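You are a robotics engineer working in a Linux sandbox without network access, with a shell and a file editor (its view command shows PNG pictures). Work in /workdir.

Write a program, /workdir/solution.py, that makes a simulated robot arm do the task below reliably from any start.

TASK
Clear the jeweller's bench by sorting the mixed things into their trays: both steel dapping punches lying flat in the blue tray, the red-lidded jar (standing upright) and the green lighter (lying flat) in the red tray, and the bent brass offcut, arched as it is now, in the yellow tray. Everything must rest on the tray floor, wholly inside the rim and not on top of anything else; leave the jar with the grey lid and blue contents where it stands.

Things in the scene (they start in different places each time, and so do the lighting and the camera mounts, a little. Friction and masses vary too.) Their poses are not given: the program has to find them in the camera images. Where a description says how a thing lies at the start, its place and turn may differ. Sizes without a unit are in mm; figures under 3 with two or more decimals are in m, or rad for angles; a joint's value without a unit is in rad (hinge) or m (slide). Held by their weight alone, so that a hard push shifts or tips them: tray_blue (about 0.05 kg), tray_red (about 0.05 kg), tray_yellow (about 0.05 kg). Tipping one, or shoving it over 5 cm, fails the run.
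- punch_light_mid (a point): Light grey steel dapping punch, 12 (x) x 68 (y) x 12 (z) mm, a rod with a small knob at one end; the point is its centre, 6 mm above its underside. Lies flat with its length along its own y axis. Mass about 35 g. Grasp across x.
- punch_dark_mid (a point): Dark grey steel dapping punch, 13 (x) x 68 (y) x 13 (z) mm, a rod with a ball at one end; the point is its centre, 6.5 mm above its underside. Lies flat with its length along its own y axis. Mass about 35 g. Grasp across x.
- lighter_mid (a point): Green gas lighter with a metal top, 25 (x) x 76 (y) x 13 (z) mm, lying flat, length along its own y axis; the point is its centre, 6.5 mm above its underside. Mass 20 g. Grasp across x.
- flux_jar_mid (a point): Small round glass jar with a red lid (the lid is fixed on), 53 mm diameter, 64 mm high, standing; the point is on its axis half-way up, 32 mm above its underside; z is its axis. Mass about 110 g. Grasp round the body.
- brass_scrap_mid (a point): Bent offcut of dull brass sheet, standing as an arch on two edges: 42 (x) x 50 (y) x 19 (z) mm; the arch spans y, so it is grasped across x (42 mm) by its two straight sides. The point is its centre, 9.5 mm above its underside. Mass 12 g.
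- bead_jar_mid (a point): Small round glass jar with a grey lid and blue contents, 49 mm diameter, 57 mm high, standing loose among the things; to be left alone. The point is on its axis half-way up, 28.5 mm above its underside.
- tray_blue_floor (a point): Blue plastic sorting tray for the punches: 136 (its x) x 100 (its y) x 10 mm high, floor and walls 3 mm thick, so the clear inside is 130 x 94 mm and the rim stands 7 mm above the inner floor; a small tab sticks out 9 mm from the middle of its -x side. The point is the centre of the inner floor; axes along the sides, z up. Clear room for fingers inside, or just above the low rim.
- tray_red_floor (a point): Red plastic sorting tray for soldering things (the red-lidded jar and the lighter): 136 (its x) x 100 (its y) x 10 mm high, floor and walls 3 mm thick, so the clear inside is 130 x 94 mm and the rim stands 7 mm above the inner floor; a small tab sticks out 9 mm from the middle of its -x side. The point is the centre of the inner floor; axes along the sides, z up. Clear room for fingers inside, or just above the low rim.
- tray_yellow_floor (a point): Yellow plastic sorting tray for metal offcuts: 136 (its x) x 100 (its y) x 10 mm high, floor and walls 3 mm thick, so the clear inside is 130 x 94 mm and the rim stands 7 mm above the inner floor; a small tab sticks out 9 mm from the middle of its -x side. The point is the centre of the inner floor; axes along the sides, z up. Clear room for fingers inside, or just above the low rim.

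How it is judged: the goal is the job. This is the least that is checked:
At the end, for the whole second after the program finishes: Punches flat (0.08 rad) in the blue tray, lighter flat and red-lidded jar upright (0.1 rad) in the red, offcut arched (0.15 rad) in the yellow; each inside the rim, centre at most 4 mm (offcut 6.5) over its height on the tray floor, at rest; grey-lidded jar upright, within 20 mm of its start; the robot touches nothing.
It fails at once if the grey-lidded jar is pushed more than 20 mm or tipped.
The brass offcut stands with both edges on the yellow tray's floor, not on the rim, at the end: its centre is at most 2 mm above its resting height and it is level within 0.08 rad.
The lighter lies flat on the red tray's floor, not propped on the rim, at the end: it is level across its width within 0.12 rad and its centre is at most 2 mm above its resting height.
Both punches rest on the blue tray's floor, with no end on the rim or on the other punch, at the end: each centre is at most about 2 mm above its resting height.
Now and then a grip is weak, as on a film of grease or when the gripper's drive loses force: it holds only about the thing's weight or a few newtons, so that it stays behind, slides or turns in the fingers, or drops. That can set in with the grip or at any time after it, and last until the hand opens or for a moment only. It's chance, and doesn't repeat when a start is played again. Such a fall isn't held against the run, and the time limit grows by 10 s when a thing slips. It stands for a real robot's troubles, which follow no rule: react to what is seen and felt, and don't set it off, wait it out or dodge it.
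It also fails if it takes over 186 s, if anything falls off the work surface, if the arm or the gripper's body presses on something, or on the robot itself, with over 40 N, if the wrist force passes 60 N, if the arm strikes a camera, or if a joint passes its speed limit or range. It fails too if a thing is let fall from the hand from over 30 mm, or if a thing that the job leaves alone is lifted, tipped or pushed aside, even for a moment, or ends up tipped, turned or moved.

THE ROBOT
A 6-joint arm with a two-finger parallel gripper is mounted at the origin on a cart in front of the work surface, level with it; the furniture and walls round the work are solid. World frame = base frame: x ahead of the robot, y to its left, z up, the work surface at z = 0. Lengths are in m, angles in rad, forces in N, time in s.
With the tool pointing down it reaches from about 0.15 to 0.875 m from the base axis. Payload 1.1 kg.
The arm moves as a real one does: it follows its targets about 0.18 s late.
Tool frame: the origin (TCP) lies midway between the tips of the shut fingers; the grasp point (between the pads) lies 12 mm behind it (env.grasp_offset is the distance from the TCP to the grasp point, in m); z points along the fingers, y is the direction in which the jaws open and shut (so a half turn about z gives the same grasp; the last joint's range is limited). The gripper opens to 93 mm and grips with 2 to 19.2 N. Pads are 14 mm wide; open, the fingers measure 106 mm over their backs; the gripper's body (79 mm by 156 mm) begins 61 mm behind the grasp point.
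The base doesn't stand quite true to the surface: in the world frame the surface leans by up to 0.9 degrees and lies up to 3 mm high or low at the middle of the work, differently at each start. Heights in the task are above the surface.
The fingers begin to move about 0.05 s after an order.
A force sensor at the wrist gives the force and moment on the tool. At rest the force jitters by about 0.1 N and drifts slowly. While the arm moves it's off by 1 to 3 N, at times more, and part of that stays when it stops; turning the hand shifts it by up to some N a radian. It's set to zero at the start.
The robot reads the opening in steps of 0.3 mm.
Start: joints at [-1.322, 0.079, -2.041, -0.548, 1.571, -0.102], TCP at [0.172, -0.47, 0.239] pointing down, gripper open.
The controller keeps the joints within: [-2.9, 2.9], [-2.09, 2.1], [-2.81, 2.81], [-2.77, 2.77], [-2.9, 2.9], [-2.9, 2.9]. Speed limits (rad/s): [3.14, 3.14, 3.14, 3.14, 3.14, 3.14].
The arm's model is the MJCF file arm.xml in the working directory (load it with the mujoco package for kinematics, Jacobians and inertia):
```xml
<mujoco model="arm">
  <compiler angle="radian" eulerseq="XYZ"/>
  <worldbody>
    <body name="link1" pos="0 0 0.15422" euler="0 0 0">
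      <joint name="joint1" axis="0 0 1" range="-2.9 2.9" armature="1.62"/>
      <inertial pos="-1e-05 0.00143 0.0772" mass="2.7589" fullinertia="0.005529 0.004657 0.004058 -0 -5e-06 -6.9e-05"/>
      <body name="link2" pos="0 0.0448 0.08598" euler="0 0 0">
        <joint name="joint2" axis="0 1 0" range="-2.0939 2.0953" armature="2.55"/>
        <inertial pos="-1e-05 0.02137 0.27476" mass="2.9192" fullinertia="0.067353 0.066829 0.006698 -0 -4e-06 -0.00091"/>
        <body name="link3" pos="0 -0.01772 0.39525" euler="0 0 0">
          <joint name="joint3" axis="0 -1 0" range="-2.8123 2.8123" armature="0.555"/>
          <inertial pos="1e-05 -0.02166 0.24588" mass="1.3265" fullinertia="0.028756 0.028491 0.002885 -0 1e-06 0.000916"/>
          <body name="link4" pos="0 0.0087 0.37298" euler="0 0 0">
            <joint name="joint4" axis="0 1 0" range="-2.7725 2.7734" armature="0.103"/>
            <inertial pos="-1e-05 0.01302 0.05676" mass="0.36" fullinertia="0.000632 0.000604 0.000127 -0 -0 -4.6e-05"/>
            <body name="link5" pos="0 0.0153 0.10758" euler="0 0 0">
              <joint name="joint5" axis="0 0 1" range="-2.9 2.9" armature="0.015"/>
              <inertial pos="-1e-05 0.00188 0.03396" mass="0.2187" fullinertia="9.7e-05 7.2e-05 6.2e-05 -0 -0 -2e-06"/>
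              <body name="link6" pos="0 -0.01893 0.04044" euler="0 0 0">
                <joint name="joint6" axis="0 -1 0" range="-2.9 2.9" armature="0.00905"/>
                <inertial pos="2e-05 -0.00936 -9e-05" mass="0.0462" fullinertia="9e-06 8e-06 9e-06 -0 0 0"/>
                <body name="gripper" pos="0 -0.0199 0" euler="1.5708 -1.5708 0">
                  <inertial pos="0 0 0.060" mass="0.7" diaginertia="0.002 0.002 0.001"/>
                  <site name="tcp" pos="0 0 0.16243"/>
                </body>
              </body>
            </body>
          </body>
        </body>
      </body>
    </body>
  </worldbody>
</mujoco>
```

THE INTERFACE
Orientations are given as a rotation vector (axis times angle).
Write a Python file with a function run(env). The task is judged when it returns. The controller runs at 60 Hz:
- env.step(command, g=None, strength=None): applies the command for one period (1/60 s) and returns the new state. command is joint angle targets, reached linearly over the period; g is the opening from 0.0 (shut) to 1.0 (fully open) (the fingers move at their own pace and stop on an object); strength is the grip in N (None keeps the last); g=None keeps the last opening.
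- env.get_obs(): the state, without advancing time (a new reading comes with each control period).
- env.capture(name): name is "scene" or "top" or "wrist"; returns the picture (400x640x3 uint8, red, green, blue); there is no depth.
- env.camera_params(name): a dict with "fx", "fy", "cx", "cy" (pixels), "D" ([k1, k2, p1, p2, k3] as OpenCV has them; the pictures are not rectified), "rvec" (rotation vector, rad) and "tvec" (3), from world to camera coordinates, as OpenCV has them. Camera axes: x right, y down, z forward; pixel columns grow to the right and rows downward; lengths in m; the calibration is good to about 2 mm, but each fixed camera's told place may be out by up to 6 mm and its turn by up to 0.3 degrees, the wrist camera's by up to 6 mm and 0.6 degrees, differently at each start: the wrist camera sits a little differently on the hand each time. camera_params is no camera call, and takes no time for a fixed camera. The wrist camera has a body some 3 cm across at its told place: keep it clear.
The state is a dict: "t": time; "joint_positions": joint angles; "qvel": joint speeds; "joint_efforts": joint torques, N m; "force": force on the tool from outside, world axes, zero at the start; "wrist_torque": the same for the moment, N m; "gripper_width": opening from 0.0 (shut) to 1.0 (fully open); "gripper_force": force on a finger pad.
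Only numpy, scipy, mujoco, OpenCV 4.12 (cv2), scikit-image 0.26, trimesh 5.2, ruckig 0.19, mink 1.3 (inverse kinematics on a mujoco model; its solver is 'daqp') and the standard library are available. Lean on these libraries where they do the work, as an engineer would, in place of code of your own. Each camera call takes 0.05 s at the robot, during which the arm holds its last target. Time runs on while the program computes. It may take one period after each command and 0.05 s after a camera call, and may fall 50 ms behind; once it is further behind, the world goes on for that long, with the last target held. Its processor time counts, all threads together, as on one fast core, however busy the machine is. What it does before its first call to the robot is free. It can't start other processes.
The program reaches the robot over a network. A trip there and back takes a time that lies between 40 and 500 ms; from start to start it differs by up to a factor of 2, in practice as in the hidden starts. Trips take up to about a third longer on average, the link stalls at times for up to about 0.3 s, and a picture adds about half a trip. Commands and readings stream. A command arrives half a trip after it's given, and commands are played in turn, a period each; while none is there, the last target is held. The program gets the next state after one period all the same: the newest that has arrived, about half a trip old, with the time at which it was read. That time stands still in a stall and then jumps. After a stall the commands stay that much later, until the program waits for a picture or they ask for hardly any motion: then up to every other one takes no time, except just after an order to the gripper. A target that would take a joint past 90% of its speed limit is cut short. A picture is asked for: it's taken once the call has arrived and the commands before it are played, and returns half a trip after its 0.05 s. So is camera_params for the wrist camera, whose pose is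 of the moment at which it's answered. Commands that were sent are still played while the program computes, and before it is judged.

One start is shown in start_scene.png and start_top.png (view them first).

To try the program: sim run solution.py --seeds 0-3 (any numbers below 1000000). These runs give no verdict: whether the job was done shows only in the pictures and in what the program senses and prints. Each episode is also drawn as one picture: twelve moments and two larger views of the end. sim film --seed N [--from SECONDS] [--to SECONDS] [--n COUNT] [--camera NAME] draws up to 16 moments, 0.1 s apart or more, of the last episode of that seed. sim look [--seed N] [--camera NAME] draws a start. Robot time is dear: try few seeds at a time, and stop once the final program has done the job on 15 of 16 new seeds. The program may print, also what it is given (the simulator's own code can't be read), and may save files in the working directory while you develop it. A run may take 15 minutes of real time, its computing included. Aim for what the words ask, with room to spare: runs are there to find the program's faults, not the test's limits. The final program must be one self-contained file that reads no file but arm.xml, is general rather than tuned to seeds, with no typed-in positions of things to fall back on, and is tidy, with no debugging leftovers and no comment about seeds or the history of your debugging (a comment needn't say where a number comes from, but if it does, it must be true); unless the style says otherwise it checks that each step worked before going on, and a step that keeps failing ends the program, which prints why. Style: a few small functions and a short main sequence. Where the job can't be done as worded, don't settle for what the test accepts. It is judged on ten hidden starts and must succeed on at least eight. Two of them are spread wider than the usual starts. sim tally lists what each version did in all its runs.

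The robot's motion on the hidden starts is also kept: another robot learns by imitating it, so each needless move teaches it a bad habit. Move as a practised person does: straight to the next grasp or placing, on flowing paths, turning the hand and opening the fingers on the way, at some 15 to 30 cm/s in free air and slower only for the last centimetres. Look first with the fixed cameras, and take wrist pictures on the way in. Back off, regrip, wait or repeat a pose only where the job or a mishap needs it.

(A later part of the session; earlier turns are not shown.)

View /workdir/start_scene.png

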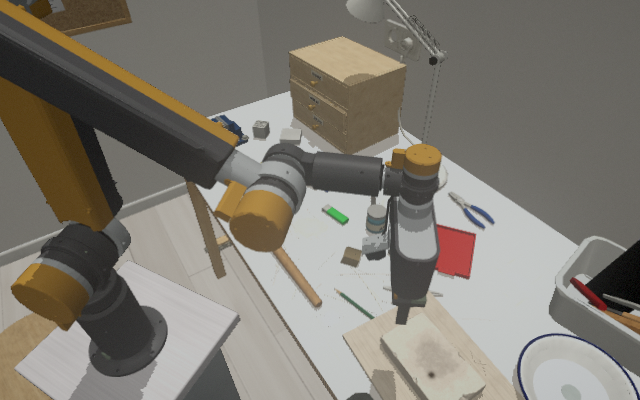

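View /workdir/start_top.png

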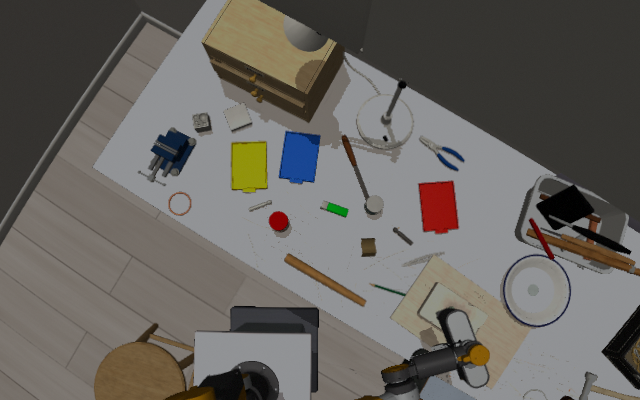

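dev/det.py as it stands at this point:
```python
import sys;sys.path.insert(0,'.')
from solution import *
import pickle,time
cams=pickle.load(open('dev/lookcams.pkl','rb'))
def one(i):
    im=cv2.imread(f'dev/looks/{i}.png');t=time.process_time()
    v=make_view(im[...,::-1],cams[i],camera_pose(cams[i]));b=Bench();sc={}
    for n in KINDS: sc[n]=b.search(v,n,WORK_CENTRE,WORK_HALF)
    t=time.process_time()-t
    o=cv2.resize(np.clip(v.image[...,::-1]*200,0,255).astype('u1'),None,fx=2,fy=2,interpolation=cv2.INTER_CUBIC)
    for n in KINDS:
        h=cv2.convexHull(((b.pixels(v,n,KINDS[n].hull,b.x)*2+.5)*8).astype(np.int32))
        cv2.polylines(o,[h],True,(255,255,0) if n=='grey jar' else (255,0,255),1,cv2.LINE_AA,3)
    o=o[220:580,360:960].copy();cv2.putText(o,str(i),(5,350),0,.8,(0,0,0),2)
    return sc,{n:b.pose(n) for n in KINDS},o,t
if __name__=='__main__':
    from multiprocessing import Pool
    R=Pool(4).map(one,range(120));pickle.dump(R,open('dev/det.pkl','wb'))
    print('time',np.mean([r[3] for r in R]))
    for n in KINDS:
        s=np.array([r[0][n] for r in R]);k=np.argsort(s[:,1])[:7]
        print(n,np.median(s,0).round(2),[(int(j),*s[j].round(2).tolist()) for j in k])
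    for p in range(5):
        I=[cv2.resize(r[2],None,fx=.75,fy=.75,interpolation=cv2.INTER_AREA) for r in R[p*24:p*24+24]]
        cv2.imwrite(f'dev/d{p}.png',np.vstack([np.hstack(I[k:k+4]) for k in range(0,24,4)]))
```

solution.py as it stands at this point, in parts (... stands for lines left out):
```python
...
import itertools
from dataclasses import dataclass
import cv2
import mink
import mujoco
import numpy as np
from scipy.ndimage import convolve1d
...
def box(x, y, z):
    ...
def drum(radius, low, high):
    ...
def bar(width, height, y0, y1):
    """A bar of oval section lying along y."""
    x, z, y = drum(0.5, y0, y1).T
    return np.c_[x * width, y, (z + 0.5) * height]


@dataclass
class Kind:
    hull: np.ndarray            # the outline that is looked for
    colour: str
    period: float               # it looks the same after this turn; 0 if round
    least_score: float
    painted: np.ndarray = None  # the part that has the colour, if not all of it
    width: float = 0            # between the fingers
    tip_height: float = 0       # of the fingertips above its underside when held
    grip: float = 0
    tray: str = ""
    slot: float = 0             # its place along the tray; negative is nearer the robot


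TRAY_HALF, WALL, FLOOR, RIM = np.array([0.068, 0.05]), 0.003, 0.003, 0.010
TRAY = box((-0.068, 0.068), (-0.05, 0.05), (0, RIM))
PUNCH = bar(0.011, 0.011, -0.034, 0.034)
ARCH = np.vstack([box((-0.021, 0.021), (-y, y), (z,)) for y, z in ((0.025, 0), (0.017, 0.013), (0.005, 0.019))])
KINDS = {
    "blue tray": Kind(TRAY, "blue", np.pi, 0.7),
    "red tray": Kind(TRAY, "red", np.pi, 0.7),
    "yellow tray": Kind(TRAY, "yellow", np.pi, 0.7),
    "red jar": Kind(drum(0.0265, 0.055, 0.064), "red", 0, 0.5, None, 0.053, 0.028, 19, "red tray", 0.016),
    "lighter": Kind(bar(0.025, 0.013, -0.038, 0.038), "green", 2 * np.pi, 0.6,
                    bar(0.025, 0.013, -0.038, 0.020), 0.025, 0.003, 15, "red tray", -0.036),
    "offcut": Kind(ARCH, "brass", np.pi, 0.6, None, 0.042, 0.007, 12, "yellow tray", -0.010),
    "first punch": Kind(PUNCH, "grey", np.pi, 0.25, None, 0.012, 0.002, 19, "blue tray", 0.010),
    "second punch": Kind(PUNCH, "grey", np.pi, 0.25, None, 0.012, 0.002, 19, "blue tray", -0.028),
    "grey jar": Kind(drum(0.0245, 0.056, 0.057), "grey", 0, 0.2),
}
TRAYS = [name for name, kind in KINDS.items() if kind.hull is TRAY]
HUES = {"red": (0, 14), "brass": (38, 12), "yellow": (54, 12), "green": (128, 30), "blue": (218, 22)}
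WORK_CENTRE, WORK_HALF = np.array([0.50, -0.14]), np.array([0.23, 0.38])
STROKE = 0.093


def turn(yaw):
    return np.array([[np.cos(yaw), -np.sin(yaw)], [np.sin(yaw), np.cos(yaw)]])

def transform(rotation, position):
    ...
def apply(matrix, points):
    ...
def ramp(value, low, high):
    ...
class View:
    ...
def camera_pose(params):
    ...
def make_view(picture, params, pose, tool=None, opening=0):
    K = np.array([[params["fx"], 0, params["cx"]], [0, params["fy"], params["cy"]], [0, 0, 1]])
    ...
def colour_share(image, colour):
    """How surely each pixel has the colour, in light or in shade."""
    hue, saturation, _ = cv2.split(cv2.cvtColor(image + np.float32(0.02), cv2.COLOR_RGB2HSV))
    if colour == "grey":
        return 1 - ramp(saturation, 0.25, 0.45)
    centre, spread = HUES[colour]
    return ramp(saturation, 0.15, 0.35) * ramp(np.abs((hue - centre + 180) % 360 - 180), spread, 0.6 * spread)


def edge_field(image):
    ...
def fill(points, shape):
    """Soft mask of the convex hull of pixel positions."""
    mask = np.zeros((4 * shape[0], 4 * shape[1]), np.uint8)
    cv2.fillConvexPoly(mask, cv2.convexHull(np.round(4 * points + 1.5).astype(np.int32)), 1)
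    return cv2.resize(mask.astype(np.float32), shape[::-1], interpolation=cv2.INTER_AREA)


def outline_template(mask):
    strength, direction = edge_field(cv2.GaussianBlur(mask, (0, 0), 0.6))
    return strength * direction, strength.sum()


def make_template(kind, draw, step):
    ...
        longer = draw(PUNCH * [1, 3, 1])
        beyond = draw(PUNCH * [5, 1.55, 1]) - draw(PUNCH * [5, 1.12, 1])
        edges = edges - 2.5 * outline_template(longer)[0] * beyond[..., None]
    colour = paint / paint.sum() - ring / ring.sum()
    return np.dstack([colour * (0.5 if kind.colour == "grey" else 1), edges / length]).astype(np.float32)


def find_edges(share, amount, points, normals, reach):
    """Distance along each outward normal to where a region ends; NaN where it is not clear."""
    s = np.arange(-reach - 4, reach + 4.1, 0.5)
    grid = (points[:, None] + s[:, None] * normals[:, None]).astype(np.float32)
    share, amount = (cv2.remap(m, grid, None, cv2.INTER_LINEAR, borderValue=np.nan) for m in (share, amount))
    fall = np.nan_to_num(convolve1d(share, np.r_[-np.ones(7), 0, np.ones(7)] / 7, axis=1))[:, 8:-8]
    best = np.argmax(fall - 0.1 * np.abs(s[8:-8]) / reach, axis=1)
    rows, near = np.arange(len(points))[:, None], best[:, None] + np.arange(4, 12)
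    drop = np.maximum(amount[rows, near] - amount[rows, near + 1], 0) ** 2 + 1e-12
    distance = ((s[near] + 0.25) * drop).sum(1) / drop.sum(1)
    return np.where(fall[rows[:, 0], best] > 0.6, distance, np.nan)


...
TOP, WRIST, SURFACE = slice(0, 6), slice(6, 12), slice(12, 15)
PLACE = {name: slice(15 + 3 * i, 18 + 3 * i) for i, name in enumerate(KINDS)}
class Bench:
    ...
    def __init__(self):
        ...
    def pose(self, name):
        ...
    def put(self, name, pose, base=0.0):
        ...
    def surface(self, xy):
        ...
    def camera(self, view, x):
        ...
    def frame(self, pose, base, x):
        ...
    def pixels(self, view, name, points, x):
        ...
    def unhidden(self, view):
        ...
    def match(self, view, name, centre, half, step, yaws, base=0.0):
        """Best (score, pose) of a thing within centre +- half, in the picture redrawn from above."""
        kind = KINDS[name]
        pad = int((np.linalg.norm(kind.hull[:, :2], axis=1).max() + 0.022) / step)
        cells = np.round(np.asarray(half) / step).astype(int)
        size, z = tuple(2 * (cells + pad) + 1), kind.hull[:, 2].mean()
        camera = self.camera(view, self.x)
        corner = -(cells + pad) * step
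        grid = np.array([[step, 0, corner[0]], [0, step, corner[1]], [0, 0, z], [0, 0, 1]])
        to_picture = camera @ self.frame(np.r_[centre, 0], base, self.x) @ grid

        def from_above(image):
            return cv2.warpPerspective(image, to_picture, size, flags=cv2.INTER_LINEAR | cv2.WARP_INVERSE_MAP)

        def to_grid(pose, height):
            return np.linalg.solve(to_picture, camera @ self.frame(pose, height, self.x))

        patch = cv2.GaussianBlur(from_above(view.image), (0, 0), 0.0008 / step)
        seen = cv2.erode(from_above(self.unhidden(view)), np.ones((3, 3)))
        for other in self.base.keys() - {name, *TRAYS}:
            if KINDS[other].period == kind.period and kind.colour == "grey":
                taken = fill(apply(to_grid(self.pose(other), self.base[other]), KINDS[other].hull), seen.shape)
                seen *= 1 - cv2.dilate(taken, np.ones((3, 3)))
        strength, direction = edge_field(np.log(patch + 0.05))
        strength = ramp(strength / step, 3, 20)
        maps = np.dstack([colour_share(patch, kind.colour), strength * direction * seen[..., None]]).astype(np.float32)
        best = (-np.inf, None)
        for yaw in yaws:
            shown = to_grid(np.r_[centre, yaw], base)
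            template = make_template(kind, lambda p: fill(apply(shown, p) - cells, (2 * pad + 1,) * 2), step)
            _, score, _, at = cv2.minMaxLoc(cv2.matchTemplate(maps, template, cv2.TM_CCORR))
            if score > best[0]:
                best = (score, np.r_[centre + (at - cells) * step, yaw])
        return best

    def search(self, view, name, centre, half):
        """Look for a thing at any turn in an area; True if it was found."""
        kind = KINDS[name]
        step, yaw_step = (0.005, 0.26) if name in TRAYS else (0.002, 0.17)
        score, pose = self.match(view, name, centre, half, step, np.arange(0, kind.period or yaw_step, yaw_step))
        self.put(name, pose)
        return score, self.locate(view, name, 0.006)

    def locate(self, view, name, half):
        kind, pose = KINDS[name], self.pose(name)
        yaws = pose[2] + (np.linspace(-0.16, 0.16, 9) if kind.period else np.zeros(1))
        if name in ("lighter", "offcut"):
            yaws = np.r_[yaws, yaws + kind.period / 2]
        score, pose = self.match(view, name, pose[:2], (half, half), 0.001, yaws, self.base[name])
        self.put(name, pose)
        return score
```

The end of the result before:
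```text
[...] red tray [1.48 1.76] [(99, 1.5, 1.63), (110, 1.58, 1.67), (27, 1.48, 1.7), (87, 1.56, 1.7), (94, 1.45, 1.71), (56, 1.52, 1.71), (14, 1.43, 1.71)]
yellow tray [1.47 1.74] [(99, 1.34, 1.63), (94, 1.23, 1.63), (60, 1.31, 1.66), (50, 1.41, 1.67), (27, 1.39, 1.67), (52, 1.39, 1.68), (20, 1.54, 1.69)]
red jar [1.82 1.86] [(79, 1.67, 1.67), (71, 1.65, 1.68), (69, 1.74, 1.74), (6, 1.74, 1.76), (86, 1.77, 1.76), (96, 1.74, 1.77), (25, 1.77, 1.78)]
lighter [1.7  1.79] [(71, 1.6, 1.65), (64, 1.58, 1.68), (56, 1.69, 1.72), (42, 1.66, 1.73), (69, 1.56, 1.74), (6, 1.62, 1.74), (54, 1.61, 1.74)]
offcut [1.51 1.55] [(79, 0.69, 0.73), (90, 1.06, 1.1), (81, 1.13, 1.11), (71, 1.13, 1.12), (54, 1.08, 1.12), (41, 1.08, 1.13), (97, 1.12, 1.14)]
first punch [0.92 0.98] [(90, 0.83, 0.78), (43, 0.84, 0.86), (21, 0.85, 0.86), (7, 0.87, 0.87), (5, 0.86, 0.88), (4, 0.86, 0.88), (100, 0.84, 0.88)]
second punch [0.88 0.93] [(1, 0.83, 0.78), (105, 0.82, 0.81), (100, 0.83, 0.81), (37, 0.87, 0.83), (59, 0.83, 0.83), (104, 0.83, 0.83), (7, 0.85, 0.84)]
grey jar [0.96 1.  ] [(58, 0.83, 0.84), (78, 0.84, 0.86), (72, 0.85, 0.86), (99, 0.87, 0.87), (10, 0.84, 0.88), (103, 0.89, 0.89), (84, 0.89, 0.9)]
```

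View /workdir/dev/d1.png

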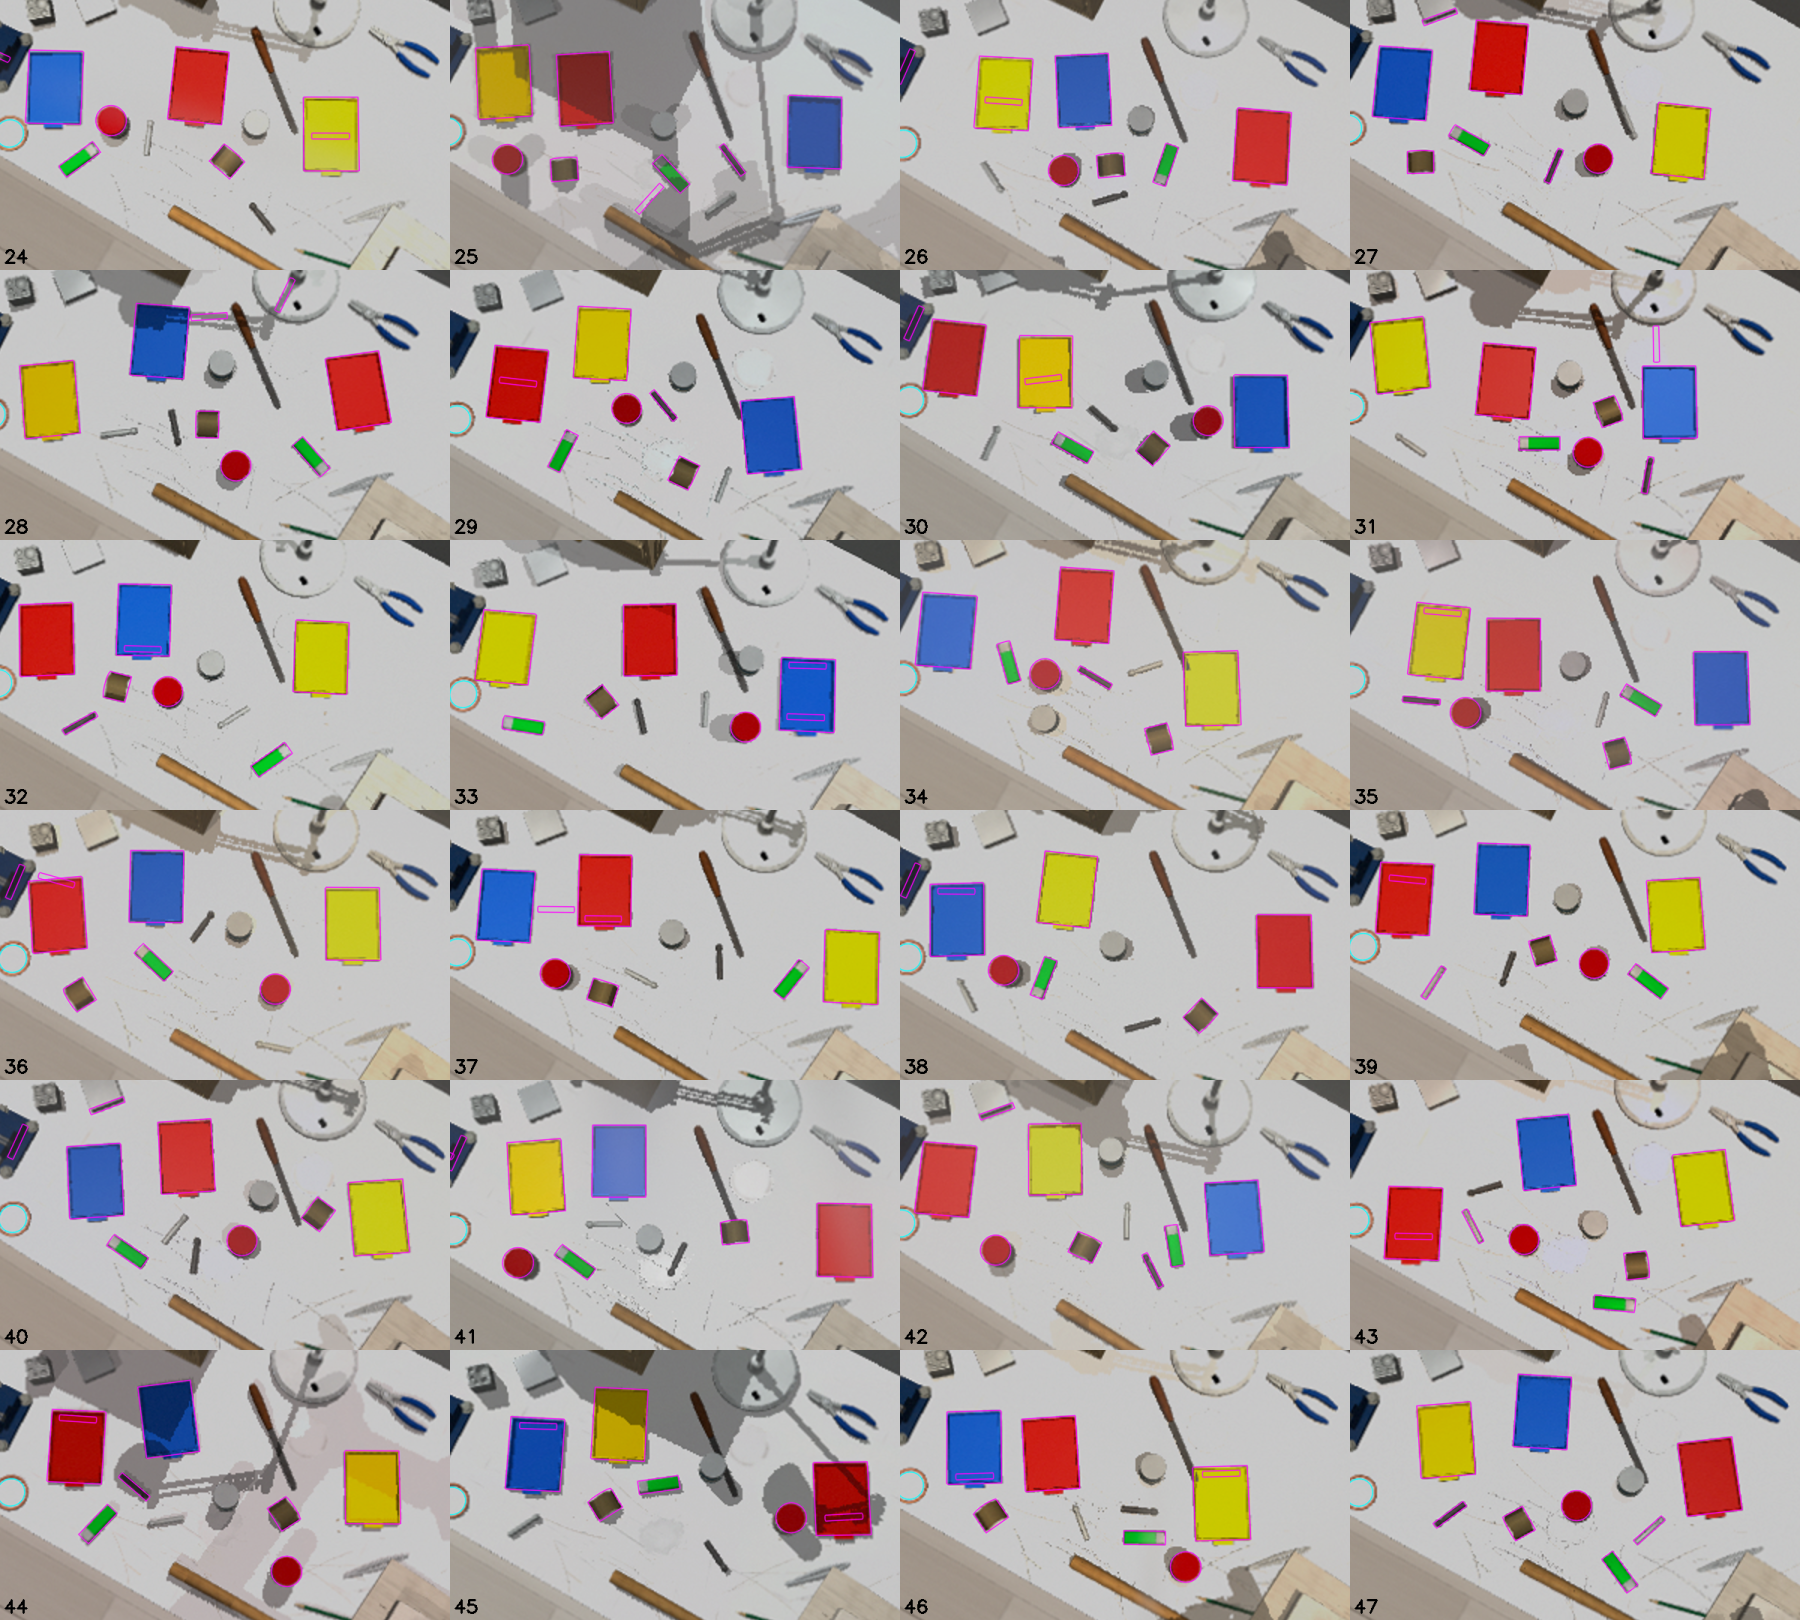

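```bash
cd /workdir; python - <<'E'
import pickle,numpy as np
R=pickle.load(open('dev/det.pkl','rb'))
for n in R[0][1]:
    p=np.array([r[1][n] for r in R]);print(n,np.percentile(p[:,0],[0,2,50,98,100]).round(3),np.percentile(p[:,1],[0,2,50,98,100]).round(3))
s=open('solution.py').read()
a=s.index('def outline_template');b=s.index('def find_edges')
s=s[:a]+'''def grow(mask, cells):
    return cv2.dilate(mask, cv2.getStructuringElement(cv2.MORPH_ELLIPSE, (2 * round(cells) + 1,) * 2))


def feature_maps(patch, colour, step):
    """Per cell: the colour's share, the edge strength, and the edge direction weighted by it."""
    strength, direction = edge_field(np.log(cv2.GaussianBlur(patch, (0, 0), 0.0008 / step) + 0.05))
    strength = strength[..., 0] / step
    strength = (ramp(strength, 3, 18) * np.sqrt(strength / (grow(strength, 0.003 / step) + 1e-6)))[..., None]
    return np.dstack([colour_share(patch, colour), strength, strength * direction]).astype(np.float32)


def outline_template(mask):
    strength, direction = edge_field(cv2.GaussianBlur(mask, (0, 0), 0.4))
    return (strength * direction / strength.sum()).astype(np.float32)


def score_map(maps, kind, draw, step):
    """How well the thing fits at each place; draw gives the mask of some of the thing's points."""
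    body = draw(kind.hull)
    paint = body if kind.painted is None else draw(kind.painted)
    ring = grow(paint, 0.006 / step) - paint
    colour, quiet = paint / paint.sum() - ring / ring.sum(), np.zeros_like(body)
    if kind.colour == "grey":       # on a grey bench only its outline tells, so little else may show there
        around = grow(body, 0.012 / step) - grow(body, 0.006 / step)
        quiet = around if kind.period else 1 - grow(1 - body, 0.005 / step)
        colour, quiet = 0.5 * paint / paint.sum(), -W[0] * quiet / quiet.sum()
    score = cv2.matchTemplate(maps, np.dstack([colour, quiet, outline_template(body)]), cv2.TM_CCORR)
    if kind.hull is PUNCH:          # a rod that runs on past either end is some other tool
        sides = outline_template(draw(PUNCH * [1, 3, 1]))
        ends = [sides * draw(PUNCH * [3, 0.25, 1] + [0, y, 0])[..., None] for y in (-0.048, 0.048)]
        run_on = [cv2.matchTemplate(maps[..., 2:], end / np.linalg.norm(end, axis=2).sum(), cv2.TM_CCORR) for end in ends]
        score -= W[1] * np.maximum(np.maximum(*run_on), 0)
    return score - 0.5 * (kind.colour == "grey")


W = [0.4, 0.5]


'''+s[b:]
a=s.index('        patch = cv2.GaussianBlur(from_above');b=s.index('            if score > best')
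s=s[:a]+'''        seen = cv2.erode(from_above(self.unhidden(view)), np.ones((3, 3)))
        for other in self.base.keys() - {name, *TRAYS}:
            taken = fill(apply(to_grid(self.pose(other), self.base[other]), KINDS[other].hull), seen.shape)
            seen *= 1 - grow(taken, 0.003 / step)
        maps = feature_maps(from_above(view.image), kind.colour, step)
        maps[..., 1:] *= seen[..., None]
        best = (-np.inf, None)
        for yaw in yaws:
            shown = to_grid(np.r_[centre, yaw], base)
            scores = score_map(maps, kind, lambda p: fill(apply(shown, p) - cells, (2 * pad + 1,) * 2), step)
            _, score, _, at = cv2.minMaxLoc(scores)
'''+s[b:]
s=s.replace('''    "grey jar": Kind(drum(0.0245, 0.056, 0.057), "grey", 0, 0.2),\n''','').replace('''    "first punch"''','''    "grey jar": Kind(drum(0.0245, 0.056, 0.057), "grey", 0, 0.2),\n    "first punch"''')
s=s.replace("np.array([0.50, -0.14]), np.array([0.23, 0.38])","np.array([0.49, -0.14]), np.array([0.21, 0.35])")
open('solution.py','w').write(s)
E
OMP_NUM_THREADS=1 python dev/det.py
```

View /workdir/dev/d1.png

```text
blue tray [0.473 0.473 0.582 0.65  0.658] [-0.526 -0.515 -0.102  0.135  0.137]
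red tray [0.449 0.484 0.589 0.649 0.651] [-0.517 -0.512 -0.068  0.136  0.143]
yellow tray [0.457 0.468 0.582 0.644 0.65 ] [-0.526 -0.488 -0.083  0.137  0.159]
red jar [0.34  0.35  0.441 0.53  0.549] [-0.418 -0.397 -0.192  0.105  0.145]
lighter [0.338 0.349 0.447 0.53  0.56 ] [-0.413 -0.374 -0.175  0.102  0.126]
offcut [0.341 0.354 0.445 0.537 0.555] [-0.423 -0.401 -0.171  0.097  0.118]
first punch [0.352 0.421 0.579 0.726 0.728] [-0.515 -0.49   0.021  0.246  0.246]
second punch [0.378 0.4   0.598 0.728 0.73 ] [-0.518 -0.464  0.048  0.246  0.246]
grey jar [0.48  0.488 0.5   0.508 0.513] [0.182 0.188 0.2   0.206 0.223]
time 6.586074445858333
blue tray [1.38 1.61] [(53, 0.66, 0.55), (76, 0.68, 0.67), (101, 0.75, 0.68), (107, 0.69, 0.86), (71, 1.45, 1.48), (8, 1.41, 1.49), (18, 1.06, 1.5)]
red tray [1.35 1.58] [(57, 0.74, 0.65), (45, 0.75, 0.66), (68, 0.78, 0.74), (113, 0.76, 0.79), (41, 0.72, 0.83), (17, 0.77, 1.17), (14, 0.97, 1.45)]
yellow tray [1.37 1.52] [(114, 0.73, 0.71), (37, 0.77, 0.78), (2, 0.9, 1.4), (94, 1.11, 1.41), (22, 1.19, 1.41), (107, 1.36, 1.42), (53, 1.38, 1.42)]
red jar [1.58 1.57] [(117, 1.45, 1.45), (114, 1.47, 1.45), (45, 1.5, 1.45), (2, 1.48, 1.45), (9, 1.49, 1.45), (16, 1.51, 1.46), (1, 1.52, 1.46)]
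lighter [1.52 1.6 ] [(114, 1.38, 1.39), (76, 1.43, 1.41), (94, 1.41, 1.43), (102, 1.44, 1.45), (23, 1.43, 1.45), (64, 1.43, 1.5), (22, 1.47, 1.51)]
offcut [1.35 1.38] [(79, 0.6, 0.66), (71, 0.96, 0.91), (81, 0.97, 0.92), (90, 0.93, 0.95), (54, 0.96, 0.98), (41, 0.97, 0.99), (35, 1.02, 1.01)]
grey jar [0.61 0.55] [(103, 0.53, 0.45), (75, 0.53, 0.45), (84, 0.51, 0.46), (7, 0.54, 0.46), (73, 0.55, 0.47), (78, 0.54, 0.47), (20, 0.55, 0.47)]
first punch [0.69 0.74] [(44, 0.55, 0.59), (68, 0.59, 0.6), (52, 0.57, 0.63), (87, 0.58, 0.64), (76, 0.55, 0.64), (97, 0.64, 0.64), (90, 0.65, 0.65)]
second punch [0.58 0.65] [(27, 0.38, 0.45), (44, 0.48, 0.46), (7, 0.46, 0.48), (111, 0.46, 0.49), (76, 0.45, 0.49), (23, 0.42, 0.51), (52, 0.49, 0.52)]
```

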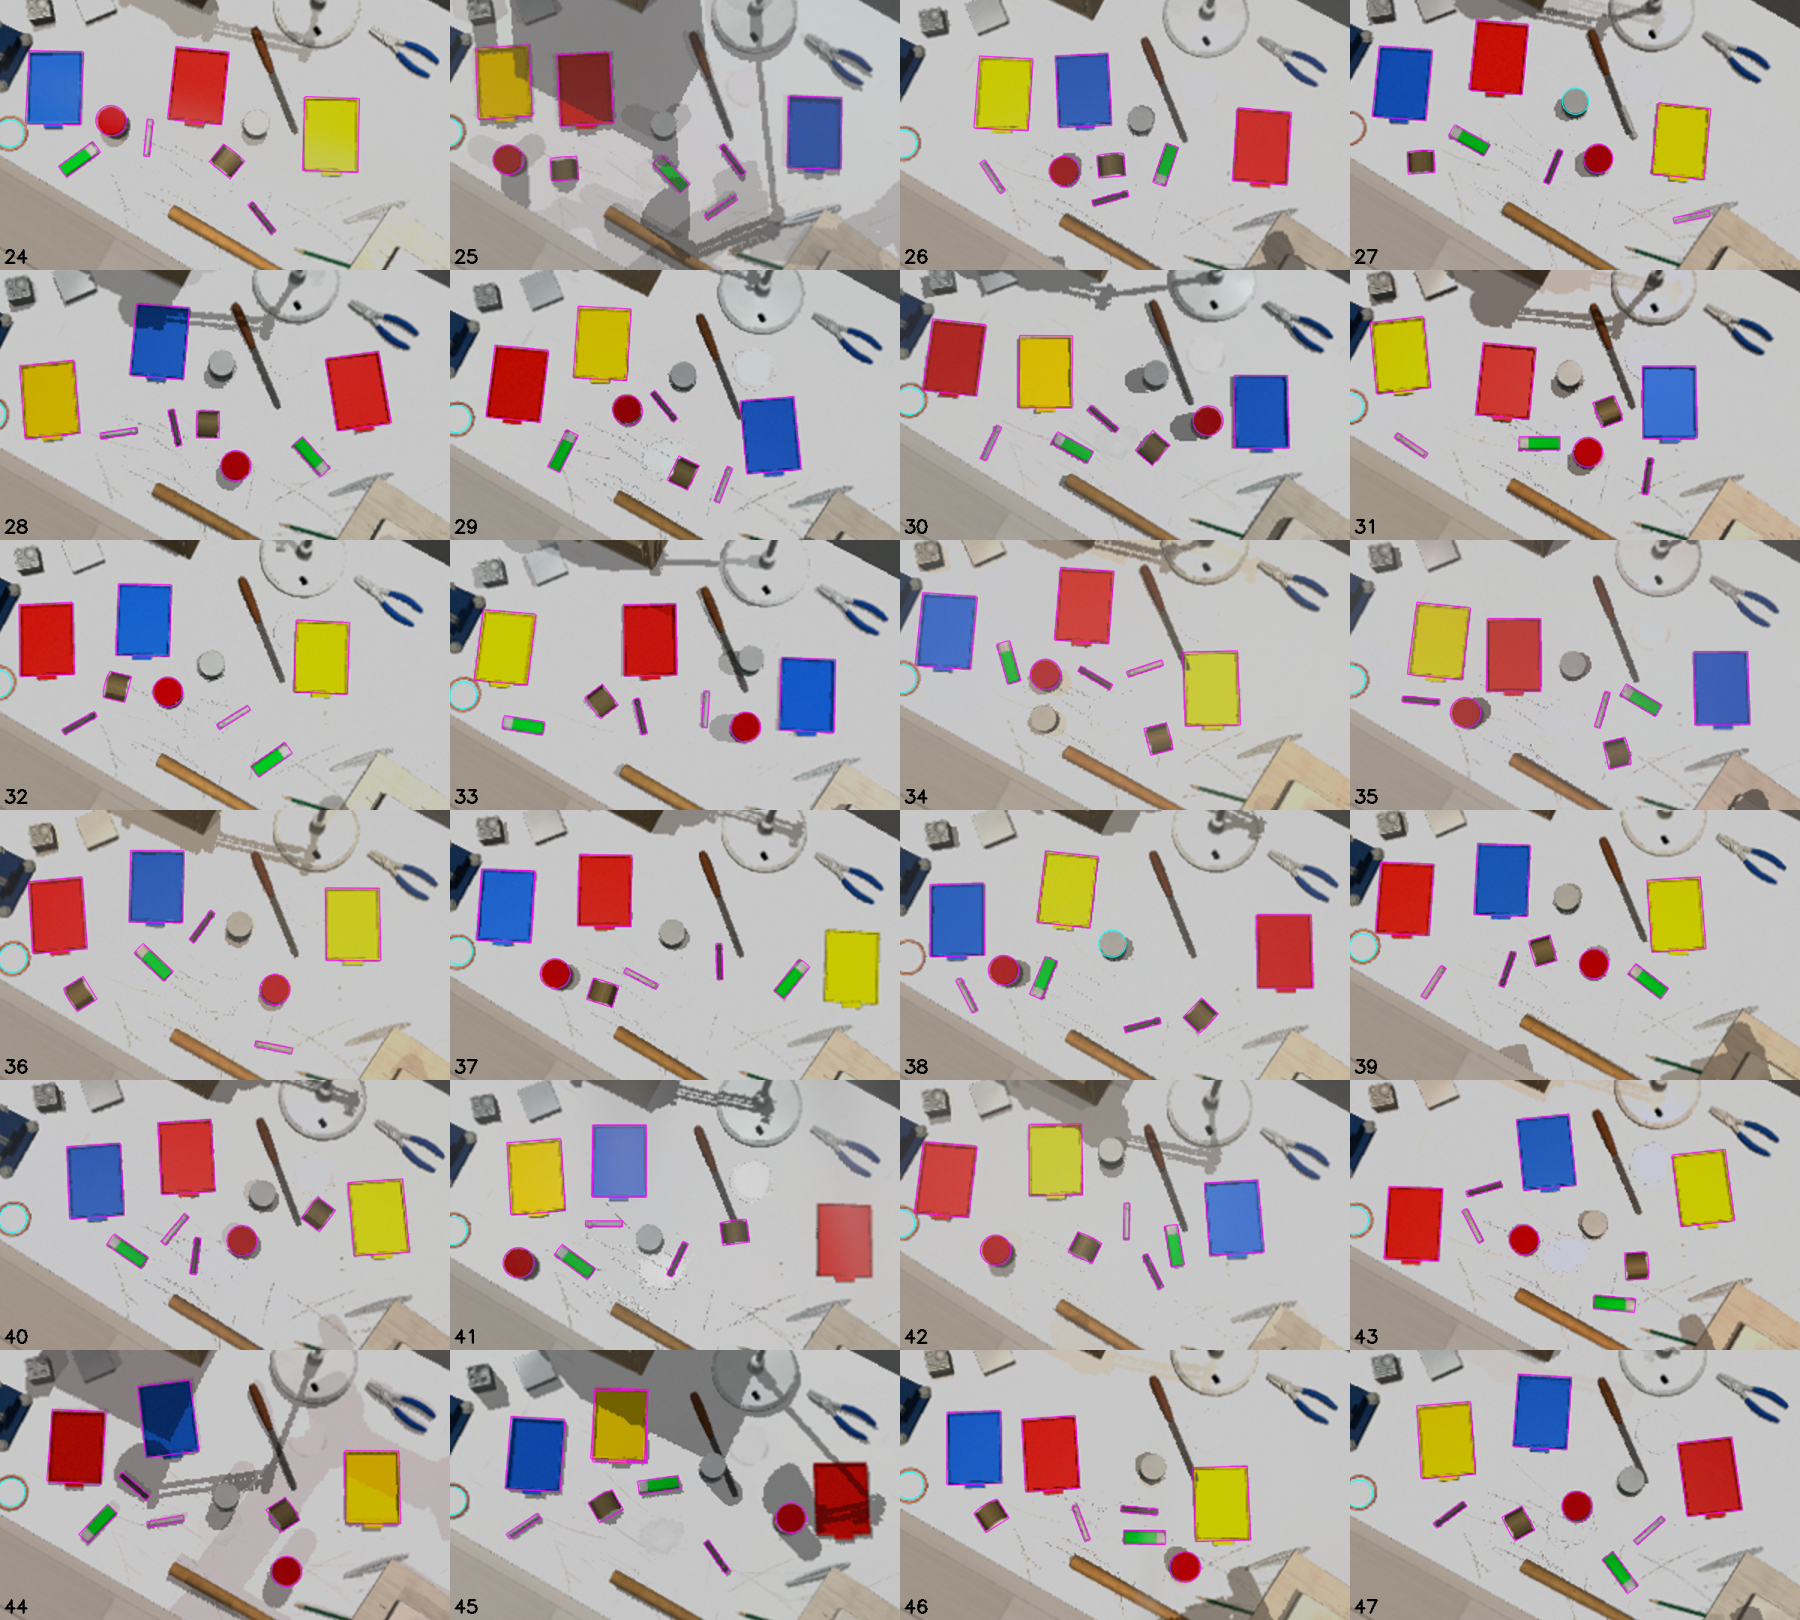

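```bash
cd /workdir; python - <<'E'
s=open('solution.py').read()
s=s.replace("np.array([0.49, -0.14]), np.array([0.21, 0.35])","np.array([0.49, -0.16]), np.array([0.22, 0.42])")
s=s.replace("""        colour, quiet = 0.5 * paint / paint.sum(), -W[0] * quiet / quiet.sum()
""","""        near = paint if kind.period else grow(paint, 0.008 / step)
        colour, quiet = near / near.sum(), -W[0] * quiet / quiet.sum()
""").replace('score - 0.5 * (kind','score - (kind')
s=s.replace("return 1 - ramp(saturation, 0.25, 0.45)","return 1 - ramp(saturation, 0.2, 0.45)")
a=s.index('    def search');
s=s[:a]+'''    def search(self, view, name, centre, half):
        """Look for a thing at any turn in an area; True if it was found."""
        kind = KINDS[name]
        step, yaw_step = (0.0025, 0.175) if kind.colour == "grey" else (0.008, 0.35) if name in TRAYS else (0.004, 0.35)
        score, pose = self.match(view, name, centre, half, step, np.arange(0, kind.period or yaw_step, yaw_step))
        self.put(name, pose)
        return score, self.locate(view, name, 0.008)

    def locate(self, view, name, half):
        kind, pose = KINDS[name], self.pose(name)
        yaws = pose[2] + (np.linspace(-0.18, 0.18, 7) if kind.period else np.zeros(1))
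        if name in ("offcut",):
            yaws = np.r_[yaws, yaws + kind.period / 2]
        score, pose = self.match(view, name, pose[:2], (half, half), 0.003 if name in TRAYS else 0.001, yaws, self.base[name])
        self.put(name, pose)
        return score
'''
open('solution.py','w').write(s)
E
OMP_NUM_THREADS=1 python dev/det.py; cd dev; cd ..; OMP_NUM_THREADS=1 python -c "
import sys;sys.path.insert(0,'dev');import det,cProfile,pstats
cProfile.run('det.one(3)','/tmp/p');pstats.Stats('/tmp/p').sort_stats('tottime').print_stats(10)" | tail -16
```

View /workdir/dev/d3.png

```text
time 2.737289257133334
blue tray [1.62 1.56] [(18, 1.35, 1.45), (22, 1.77, 1.49), (71, 1.52, 1.49), (59, 1.48, 1.5), (94, 1.64, 1.5), (110, 1.81, 1.5), (76, 1.63, 1.5)]
red tray [1.58 1.55] [(99, 1.67, 1.45), (31, 1.48, 1.47), (32, 1.78, 1.47), (84, 1.52, 1.47), (47, 1.45, 1.47), (27, 1.58, 1.47), (39, 1.55, 1.47)]
yellow tray [1.61 1.53] [(99, 1.51, 1.42), (94, 1.37, 1.42), (66, 1.53, 1.43), (18, 1.72, 1.43), (65, 1.49, 1.46), (119, 1.76, 1.46), (56, 1.82, 1.46)]
red jar [1.63 1.57] [(117, 1.5, 1.44), (114, 1.61, 1.45), (2, 1.52, 1.45), (45, 1.6, 1.45), (9, 1.54, 1.45), (1, 1.65, 1.46), (16, 1.62, 1.46)]
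lighter [1.39 1.6 ] [(64, 1.32, 1.36), (57, 1.24, 1.42), (56, 1.21, 1.51), (22, 1.41, 1.51), (114, 1.42, 1.52), (71, 1.38, 1.53), (53, 1.39, 1.53)]
offcut [1.31 1.37] [(79, 0.54, 0.65), (71, 1.02, 0.91), (81, 0.86, 0.93), (90, 1.01, 0.95), (54, 0.88, 0.99), (41, 0.95, 0.99), (97, 1.02, 1.0)]
grey jar [0.56 0.56] [(31, 0.46, 0.34), (82, 0.48, 0.34), (64, 0.47, 0.36), (24, 0.51, 0.38), (114, 0.49, 0.39), (56, 0.52, 0.41), (15, 0.51, 0.41)]
first punch [0.7  0.74] [(44, 0.55, 0.45), (55, 0.6, 0.53), (68, 0.53, 0.57), (100, 0.62, 0.62), (52, 0.54, 0.63), (87, 0.62, 0.63), (6, 0.65, 0.64)]
second punch [0.6  0.64] [(27, 0.42, 0.46), (76, 0.41, 0.49), (23, 0.5, 0.51), (52, 0.53, 0.52), (65, 0.65, 0.52), (111, 0.54, 0.54), (4, 0.57, 0.54)]
   Ordered by: internal time
   List reduced from 158 to 10 due to restriction <10>

   ncalls  tottime  percall  cumtime  percall filename:lineno(function)
      250    2.043    0.008    2.043    0.008 {matchTemplate}
     1521    0.105    0.000    0.105    0.000 {method 'reduce' of 'numpy.ufunc' objects}
     1172    0.048    0.000    0.048    0.000 {method 'astype' of 'numpy.ndarray' objects}
      356    0.042    0.000    0.042    0.000 {resize}
      150    0.039    0.000    2.355    0.016 /workdir/solution.py:157(score_map)
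      306    0.029    0.000    0.029    0.000 {dilate}
      218    0.029    0.000    0.163    0.001 /workdir/solution.py:125(edge_field)
       18    0.027    0.001    2.668    0.148 /workdir/solution.py:248(match)
```

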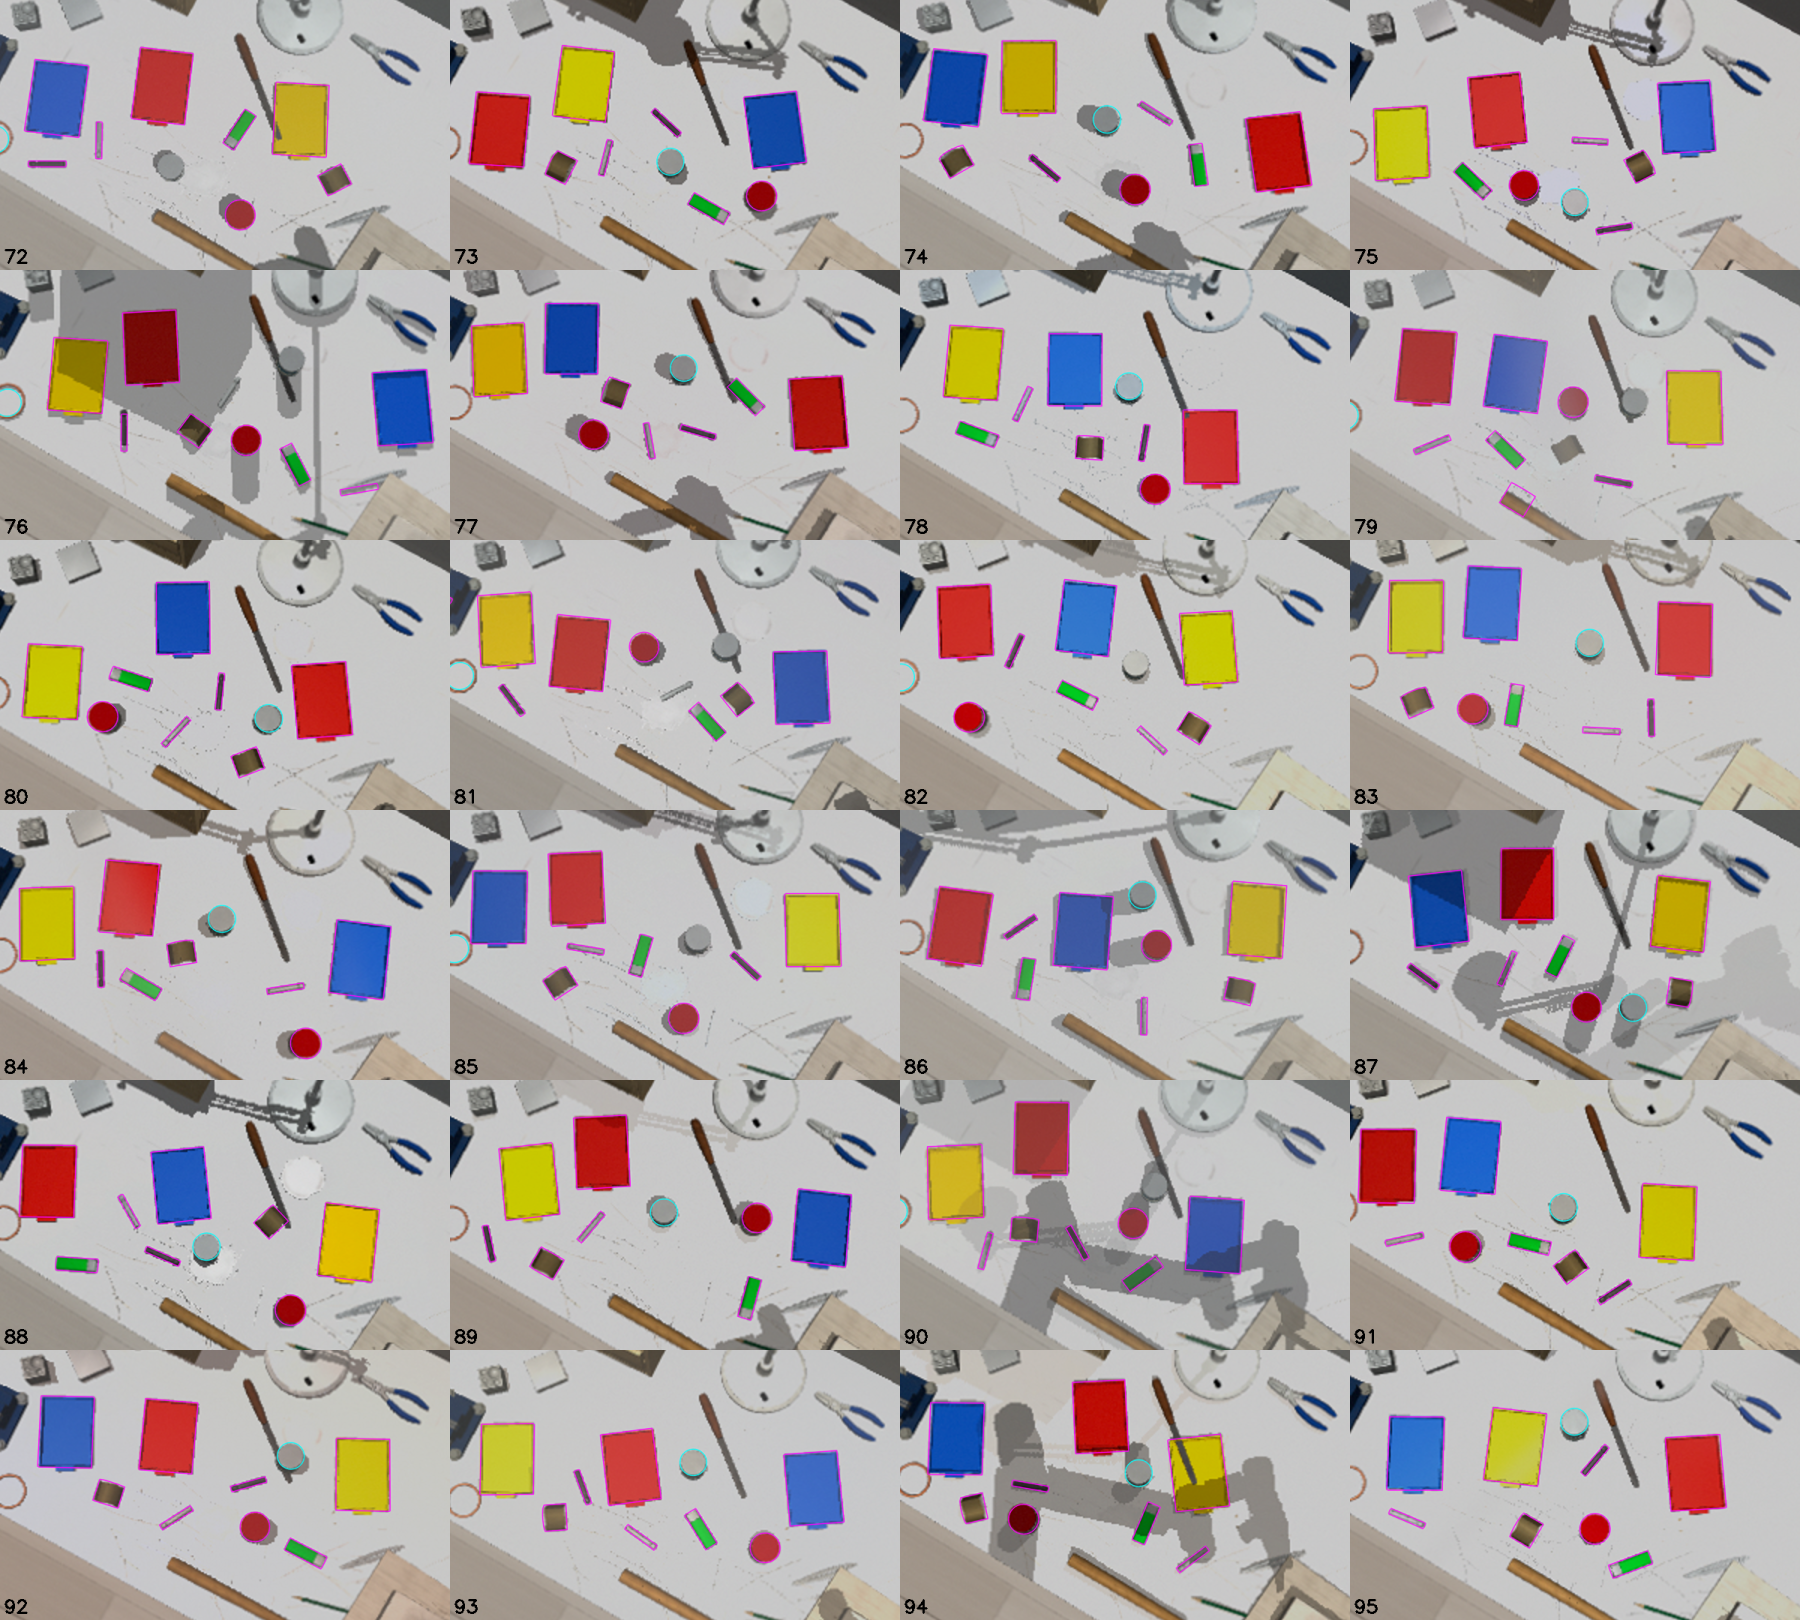

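```bash
cd /workdir; cat > dev/lag.py <<'E'
import pickle,numpy as np
from scipy.optimize import least_squares
from scipy.signal import lsim
log,pics=pickle.load(open('dev/p2.pkl','rb'))
Q=np.array([l[0] for l in log]);O=np.array([l[3]['joint_positions'] for l in log]);T=np.array([l[3]['t'] for l in log])
for a,b in[(157,256),(256,365),(365,460),(460,627)]:
  for j in(0,1,2,5):
    t=np.arange(b-a)/60;u=Q[a:b,j]-Q[a,j];y=O[a:b,j]-Q[a,j]
    def f(p): return np.interp(T[a:b]-T[a]-p[0],t,lsim(([1],[p[2],p[1],1]),u,t)[1])-y
    r=least_squares(f,[.2,.13,.004],x_scale=[.1,.1,.003]);print(a,j,r.x.round(4),np.abs(r.fun).max().round(4),np.ptp(u).round(2))
E
python dev/lag.py
```

```text
157 0 [0.2305 0.1218 0.003 ] 0.0008 0.34
157 1 [0.2466 0.1765 0.    ] 0.0016 0.02
157 2 [0.25   0.1185 0.0004] 0.0016 0.09
157 5 [0.206  0.1473 0.0048] 0.0008 0.53
256 0 [0.2255 0.1271 0.0037] 0.0006 0.35
256 1 [0.2333 0.242  0.0005] 0.0015 0.02
256 2 [0.0667 0.2493 0.0433] 0.0017 0.03
256 5 [0.1999 0.1527 0.0056] 0.0001 0.95
365 0 [0.2613 0.107  0.    ] 0.0011 0.12
365 1 [0.2241 0.129  0.0041] 0.0004 0.2
365 2 [0.224  0.1292 0.0031] 0.0002 0.35
365 5 [0.2004 0.1523 0.0055] 0.0001 1.09
460 0 [0.2322 0.1208 0.0026] 0.0007 0.33
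460 1 [0.2606 0.0983 0.    ] 0.0018 0.32
460 2 [2.500e-01 1.074e-01 1.000e-04] 0.0015 0.56
460 5 [0.2046 0.1486 0.005 ] 0.0008 1.24
scipy/signal/_ltisys.py:1970: RuntimeWarning: overflow encountered in matmul
  xout[i] = xout[i-1] @ Ad + U[i-1] @ Bd0 + U[i] @ Bd1
scipy/signal/_ltisys.py:1972: RuntimeWarning: invalid value encountered in matmul
  yout = squeeze(xout @ C.T) + squeeze(U @ D.T)
scipy/optimize/_lsq/trf.py:527: RuntimeWarning: overflow encountered in dot
  cost_new = 0.5 * np.dot(f_new, f_new)
scipy/signal/_ltisys.py:1972: RuntimeWarning: overflow encountered in matmul
  yout = squeeze(xout @ C.T) + squeeze(U @ D.T)
scipy/linalg/_matfuncs.py:389: RuntimeWarning: overflow encountered in matmul
  eAw = eAw @ eAw
scipy/linalg/_matfuncs.py:389: RuntimeWarning: invalid value encountered in matmul
  eAw = eAw @ eAw
scipy/signal/_ltisys.py:1968: RuntimeWarning: invalid value encountered in subtract
  Bd0 = expMT[n_states:n_states + n_inputs, :n_states] - Bd1
scipy/signal/_ltisys.py:1970: RuntimeWarning: invalid value encountered in matmul
  xout[i] = xout[i-1] @ Ad + U[i-1] @ Bd0 + U[i] @ Bd1
```

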